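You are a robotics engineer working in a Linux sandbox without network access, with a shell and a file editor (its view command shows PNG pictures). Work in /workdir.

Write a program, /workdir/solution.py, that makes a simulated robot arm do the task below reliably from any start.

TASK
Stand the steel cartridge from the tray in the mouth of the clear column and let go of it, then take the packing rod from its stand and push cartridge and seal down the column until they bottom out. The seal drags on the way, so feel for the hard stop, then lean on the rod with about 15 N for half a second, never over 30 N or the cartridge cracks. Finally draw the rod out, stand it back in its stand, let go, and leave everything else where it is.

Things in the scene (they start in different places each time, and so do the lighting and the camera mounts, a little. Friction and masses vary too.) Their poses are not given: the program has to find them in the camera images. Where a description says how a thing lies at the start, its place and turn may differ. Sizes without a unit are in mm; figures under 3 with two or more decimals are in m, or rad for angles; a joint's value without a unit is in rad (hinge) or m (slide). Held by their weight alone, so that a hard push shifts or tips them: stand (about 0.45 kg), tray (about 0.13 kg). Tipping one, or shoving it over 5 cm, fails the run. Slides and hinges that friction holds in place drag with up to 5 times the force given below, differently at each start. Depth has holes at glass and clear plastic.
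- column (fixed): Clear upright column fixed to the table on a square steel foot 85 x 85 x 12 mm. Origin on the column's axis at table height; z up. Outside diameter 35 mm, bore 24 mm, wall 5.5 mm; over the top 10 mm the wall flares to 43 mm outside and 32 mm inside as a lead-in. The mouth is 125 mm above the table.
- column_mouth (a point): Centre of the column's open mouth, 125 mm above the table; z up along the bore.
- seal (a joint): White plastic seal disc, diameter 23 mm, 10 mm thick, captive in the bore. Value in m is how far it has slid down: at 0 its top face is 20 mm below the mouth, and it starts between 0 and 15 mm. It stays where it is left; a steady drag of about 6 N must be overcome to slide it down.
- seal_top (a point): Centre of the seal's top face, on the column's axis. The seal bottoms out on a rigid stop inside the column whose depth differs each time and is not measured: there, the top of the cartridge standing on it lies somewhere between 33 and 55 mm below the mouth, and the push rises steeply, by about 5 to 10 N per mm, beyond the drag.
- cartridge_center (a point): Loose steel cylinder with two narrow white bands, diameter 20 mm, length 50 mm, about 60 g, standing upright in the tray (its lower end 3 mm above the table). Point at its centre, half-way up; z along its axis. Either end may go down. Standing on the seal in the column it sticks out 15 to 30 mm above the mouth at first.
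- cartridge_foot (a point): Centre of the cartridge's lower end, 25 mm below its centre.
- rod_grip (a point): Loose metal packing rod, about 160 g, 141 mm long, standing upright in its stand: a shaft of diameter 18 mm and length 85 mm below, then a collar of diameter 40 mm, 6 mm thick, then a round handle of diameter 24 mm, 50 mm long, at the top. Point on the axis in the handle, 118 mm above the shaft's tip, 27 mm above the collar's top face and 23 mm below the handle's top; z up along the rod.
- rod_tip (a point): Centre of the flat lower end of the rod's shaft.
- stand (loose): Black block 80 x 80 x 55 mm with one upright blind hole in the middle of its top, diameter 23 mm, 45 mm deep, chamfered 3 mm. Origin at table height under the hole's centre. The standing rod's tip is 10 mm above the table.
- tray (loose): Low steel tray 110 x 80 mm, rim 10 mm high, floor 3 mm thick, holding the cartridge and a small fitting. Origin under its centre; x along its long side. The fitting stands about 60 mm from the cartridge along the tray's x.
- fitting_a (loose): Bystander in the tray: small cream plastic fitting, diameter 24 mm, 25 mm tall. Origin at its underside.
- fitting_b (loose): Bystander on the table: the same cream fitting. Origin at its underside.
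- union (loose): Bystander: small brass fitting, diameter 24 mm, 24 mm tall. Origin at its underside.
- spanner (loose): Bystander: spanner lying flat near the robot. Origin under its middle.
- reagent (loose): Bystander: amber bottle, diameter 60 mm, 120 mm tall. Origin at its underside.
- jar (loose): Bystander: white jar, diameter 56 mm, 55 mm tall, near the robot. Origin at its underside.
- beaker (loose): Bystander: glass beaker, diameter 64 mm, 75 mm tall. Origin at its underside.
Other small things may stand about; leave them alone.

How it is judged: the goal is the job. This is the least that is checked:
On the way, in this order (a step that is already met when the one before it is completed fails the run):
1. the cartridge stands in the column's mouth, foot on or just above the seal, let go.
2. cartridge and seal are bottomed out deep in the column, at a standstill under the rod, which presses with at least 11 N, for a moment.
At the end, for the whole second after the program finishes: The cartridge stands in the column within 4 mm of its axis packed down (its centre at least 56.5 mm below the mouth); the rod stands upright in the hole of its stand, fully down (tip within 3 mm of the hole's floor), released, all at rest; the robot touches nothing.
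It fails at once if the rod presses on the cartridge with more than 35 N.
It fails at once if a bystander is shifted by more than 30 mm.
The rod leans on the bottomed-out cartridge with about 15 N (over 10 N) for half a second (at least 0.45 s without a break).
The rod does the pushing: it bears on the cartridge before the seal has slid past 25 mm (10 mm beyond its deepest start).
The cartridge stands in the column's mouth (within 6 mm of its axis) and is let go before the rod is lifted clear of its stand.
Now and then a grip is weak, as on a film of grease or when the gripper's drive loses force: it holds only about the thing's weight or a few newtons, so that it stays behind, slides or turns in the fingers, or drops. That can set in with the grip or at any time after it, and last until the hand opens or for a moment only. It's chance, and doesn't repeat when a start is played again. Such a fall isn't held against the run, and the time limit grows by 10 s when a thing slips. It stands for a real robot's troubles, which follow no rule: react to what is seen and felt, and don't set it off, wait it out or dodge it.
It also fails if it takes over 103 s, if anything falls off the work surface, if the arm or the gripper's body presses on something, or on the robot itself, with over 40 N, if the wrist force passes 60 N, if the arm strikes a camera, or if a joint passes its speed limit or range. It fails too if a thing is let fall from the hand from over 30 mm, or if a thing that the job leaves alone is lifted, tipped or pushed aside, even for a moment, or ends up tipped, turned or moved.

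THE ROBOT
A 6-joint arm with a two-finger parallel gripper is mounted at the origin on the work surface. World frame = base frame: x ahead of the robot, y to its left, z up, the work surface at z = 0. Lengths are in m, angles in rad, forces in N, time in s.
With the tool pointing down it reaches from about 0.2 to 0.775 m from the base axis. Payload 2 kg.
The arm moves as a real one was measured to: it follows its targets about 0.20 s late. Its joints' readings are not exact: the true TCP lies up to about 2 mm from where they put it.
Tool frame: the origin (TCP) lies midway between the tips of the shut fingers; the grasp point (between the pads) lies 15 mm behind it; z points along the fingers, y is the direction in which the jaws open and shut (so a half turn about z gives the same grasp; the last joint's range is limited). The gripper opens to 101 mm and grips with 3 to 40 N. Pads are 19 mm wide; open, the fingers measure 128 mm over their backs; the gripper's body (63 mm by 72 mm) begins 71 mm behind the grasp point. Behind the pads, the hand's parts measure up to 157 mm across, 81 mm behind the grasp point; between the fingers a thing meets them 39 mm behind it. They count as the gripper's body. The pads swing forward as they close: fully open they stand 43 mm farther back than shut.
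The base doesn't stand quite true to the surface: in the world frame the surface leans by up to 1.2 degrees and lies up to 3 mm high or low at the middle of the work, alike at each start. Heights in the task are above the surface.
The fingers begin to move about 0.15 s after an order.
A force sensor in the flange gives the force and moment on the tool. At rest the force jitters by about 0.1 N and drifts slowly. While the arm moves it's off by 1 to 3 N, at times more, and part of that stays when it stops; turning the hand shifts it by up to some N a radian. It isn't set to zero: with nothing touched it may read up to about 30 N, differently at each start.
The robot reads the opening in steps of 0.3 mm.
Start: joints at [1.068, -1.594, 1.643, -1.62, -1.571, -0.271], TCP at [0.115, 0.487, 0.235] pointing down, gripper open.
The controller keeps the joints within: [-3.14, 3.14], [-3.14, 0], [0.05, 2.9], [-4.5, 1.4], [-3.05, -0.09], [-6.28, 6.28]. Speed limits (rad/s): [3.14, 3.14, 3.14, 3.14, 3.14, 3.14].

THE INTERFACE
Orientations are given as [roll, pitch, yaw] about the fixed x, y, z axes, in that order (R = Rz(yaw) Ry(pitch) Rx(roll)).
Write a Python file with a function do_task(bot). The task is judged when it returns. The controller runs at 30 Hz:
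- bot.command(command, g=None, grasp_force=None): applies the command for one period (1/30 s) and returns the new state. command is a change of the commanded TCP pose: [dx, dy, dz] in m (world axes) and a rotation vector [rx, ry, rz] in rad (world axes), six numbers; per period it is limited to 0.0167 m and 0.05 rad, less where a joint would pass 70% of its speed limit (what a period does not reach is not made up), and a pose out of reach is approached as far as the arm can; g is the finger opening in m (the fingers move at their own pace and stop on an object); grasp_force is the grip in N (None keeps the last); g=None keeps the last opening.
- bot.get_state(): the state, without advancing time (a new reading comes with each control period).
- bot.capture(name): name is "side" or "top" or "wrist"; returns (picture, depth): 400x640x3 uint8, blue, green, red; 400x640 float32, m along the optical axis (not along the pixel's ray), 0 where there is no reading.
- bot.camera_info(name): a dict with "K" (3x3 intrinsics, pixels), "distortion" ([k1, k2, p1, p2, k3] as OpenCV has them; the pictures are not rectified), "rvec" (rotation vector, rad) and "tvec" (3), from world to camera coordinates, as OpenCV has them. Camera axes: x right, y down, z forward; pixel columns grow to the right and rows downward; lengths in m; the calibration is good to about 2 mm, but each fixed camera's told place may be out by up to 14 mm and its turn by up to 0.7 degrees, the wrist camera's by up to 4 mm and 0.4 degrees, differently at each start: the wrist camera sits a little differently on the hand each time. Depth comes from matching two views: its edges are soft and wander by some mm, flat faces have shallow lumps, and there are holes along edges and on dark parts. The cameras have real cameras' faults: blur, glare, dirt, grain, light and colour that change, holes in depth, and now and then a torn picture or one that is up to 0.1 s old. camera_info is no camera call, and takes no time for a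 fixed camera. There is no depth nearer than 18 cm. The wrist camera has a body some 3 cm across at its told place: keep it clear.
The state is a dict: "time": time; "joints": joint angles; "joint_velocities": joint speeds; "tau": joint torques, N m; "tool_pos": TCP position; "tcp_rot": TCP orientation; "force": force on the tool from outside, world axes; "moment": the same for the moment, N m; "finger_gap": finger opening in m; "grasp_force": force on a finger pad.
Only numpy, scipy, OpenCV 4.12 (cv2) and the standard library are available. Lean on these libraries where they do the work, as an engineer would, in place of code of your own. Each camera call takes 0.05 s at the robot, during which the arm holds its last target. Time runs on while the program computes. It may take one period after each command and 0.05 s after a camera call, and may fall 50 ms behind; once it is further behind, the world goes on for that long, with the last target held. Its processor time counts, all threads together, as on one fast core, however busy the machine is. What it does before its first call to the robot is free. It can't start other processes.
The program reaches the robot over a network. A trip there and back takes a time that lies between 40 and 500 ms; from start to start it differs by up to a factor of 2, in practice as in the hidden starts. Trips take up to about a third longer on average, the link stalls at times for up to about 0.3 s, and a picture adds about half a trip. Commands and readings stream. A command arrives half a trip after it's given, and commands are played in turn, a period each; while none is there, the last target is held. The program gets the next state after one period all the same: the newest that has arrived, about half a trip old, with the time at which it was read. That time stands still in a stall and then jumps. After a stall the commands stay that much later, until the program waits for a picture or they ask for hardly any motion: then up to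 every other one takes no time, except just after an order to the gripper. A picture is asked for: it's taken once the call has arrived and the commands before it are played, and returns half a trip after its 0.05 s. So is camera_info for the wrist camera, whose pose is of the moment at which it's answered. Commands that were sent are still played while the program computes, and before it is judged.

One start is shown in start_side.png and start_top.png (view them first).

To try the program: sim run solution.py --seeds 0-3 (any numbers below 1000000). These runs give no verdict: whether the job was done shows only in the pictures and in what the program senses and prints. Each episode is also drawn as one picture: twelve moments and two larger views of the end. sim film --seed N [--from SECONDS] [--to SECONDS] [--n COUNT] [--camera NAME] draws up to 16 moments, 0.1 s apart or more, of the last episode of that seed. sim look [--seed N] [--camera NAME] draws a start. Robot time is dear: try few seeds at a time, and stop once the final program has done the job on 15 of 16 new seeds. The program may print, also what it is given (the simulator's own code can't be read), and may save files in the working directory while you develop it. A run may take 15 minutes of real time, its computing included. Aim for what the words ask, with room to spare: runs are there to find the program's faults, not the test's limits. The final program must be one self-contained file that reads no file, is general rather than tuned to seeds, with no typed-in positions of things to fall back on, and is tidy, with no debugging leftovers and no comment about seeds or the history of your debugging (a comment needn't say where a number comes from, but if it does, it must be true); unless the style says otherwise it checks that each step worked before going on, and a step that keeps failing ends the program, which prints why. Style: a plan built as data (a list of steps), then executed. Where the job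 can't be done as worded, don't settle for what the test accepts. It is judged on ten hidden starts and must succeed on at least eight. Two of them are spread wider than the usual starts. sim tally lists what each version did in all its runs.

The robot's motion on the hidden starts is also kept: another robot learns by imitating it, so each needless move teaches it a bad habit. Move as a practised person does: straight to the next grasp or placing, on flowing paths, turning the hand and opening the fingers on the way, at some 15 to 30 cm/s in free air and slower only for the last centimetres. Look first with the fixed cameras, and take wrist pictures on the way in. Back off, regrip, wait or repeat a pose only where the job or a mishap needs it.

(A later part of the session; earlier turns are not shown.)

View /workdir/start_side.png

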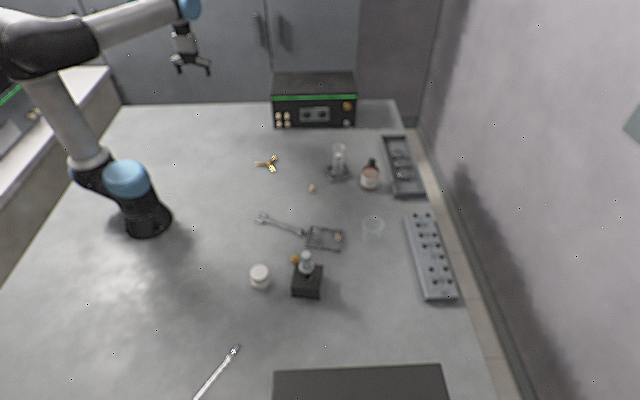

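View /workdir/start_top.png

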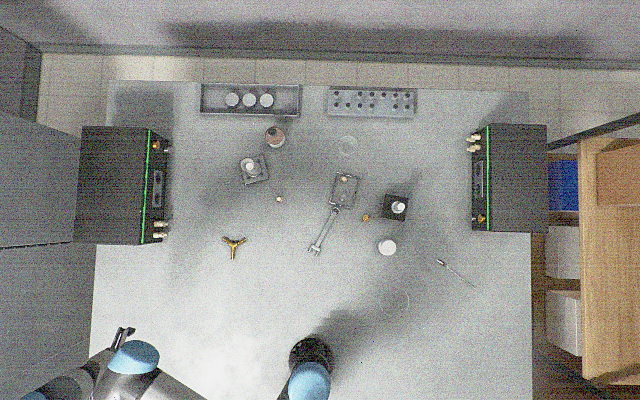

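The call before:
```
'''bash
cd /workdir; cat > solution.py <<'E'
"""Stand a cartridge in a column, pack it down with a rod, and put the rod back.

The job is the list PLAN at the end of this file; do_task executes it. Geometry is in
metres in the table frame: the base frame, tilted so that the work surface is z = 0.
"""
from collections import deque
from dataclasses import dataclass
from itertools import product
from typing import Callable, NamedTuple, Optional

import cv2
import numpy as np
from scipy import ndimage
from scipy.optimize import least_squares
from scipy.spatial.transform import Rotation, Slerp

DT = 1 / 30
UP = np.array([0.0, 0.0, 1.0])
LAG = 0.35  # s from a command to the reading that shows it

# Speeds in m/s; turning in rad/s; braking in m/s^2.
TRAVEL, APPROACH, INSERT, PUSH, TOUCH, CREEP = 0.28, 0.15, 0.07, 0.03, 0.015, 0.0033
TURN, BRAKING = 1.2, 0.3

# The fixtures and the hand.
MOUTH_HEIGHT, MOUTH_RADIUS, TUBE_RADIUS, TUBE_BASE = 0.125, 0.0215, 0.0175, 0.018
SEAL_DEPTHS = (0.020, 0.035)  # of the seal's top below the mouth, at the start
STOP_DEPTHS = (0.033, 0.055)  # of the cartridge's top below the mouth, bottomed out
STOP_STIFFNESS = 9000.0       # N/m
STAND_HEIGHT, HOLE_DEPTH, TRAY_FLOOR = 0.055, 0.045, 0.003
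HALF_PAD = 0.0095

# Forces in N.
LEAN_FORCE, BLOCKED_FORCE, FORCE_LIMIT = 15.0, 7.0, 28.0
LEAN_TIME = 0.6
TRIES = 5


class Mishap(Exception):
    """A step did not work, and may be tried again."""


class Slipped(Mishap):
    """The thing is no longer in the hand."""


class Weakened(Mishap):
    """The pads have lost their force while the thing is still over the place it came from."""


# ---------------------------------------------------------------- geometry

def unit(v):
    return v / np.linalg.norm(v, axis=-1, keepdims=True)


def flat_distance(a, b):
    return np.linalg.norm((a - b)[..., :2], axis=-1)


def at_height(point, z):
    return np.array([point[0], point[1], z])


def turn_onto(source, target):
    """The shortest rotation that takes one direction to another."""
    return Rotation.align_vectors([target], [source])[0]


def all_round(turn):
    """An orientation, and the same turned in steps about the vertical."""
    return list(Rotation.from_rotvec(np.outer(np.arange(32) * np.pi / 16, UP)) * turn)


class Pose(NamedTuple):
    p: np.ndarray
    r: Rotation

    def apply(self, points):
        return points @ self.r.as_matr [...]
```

View /workdir/pics/p.png

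```text
11 [ 3.6676 -1.4504 -1.5258] 0.006 [-0.0055  0.0156  0.    ] [array([ 0.586, -0.198]), array([0.586, 0.166]), array([ 0.682, -0.066])] 0.39
12 [-2.1491  0.21    2.5348] 0.0035 [-0.0035  0.0172  0.    ] [array([0.526, 0.334]), array([ 0.698, -0.058]), array([ 0.55 , -0.302])] 0.28
[ 0.5194 -0.2318  0.1043]
seed 2: ran (30.46 s, 0.39 s of it while the program computed)
  peaks (forces smoothed over 0.04 s; joint_speed as a share of its limit): {'wrist_N': 19.17, 'joint_speed': 0.23}
  printed:
    DRAG 12.5 peak 20.877839706879648 depth 39.1
     29.0 s  done
    /workdir/data/r_32161643.pkl
seed 3: ran (27.22 s, 0.29 s of it while the program computed)
  peaks (forces smoothed over 0.04 s; joint_speed as a share of its limit): {'wrist_N': 18.66, 'joint_speed': 0.29}
  printed:
    DRAG 12.4 peak 20.42019565391357 depth 34.1
     25.9 s  done
    /workdir/data/r_437756900.pkl
seed 4: ran (32.55 s, 0.43 s of it while the program computed)
  peaks (forces smoothed over 0.04 s; joint_speed as a share of its limit): {'wrist_N': 17.48, 'joint_speed': 0.27}
  printed:
    DRAG 12.2 peak 18.731208020004402 depth 48.1
     31.2 s  done
    /workdir/data/r_944557000.pkl
seed 5: ran (28.07 s, 0.17 s of it while the program computed)
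  peaks (forces smoothed over 0.04 s; joint_speed as a share of its limit): {'wrist_N': 17.63, 'joint_speed': 0.29}
  printed:
    DRAG 12.8 peak 20.112798290205305 depth 36.7
     26.7 s  done
    /workdir/data/r_234146093.pkl
seed 6: ran (37.53 s, 0.18 s of it while the program computed)
  peaks (forces smoothed over 0.04 s; joint_speed as a share of its limit): {'wrist_N': 20.88, 'joint_speed': 0.23}
  printed:
    DRAG 13.0 peak 22.78587333586924 depth 54.2
     36.1 s  done
    /workdir/data/r_91142792.pkl
seed 7: ran (30.47 s, 0.24 s of it while the program computed)
  peaks (forces smoothed over 0.04 s; joint_speed as a share of its limit): {'wrist_N': 18.37, 'joint_speed': 0.24}
  printed:
    DRAG 12.9 peak 20.390792611328198 depth 43.6
     29.1 s  done
    /workdir/data/r_275954110.pkl
seed 2 drawn, picture: /workdir/pics/film_25_2.png
seed 3 drawn, picture: /workdir/pics/film_25_3.png
seed 4 drawn, picture: /workdir/pics/film_25_4.png
seed 5 drawn, picture: /workdir/pics/film_25_5.png
seed 6 drawn, picture: /workdir/pics/film_25_6.png
seed 7 drawn, picture: /workdir/pics/film_25_7.png
6 run
```

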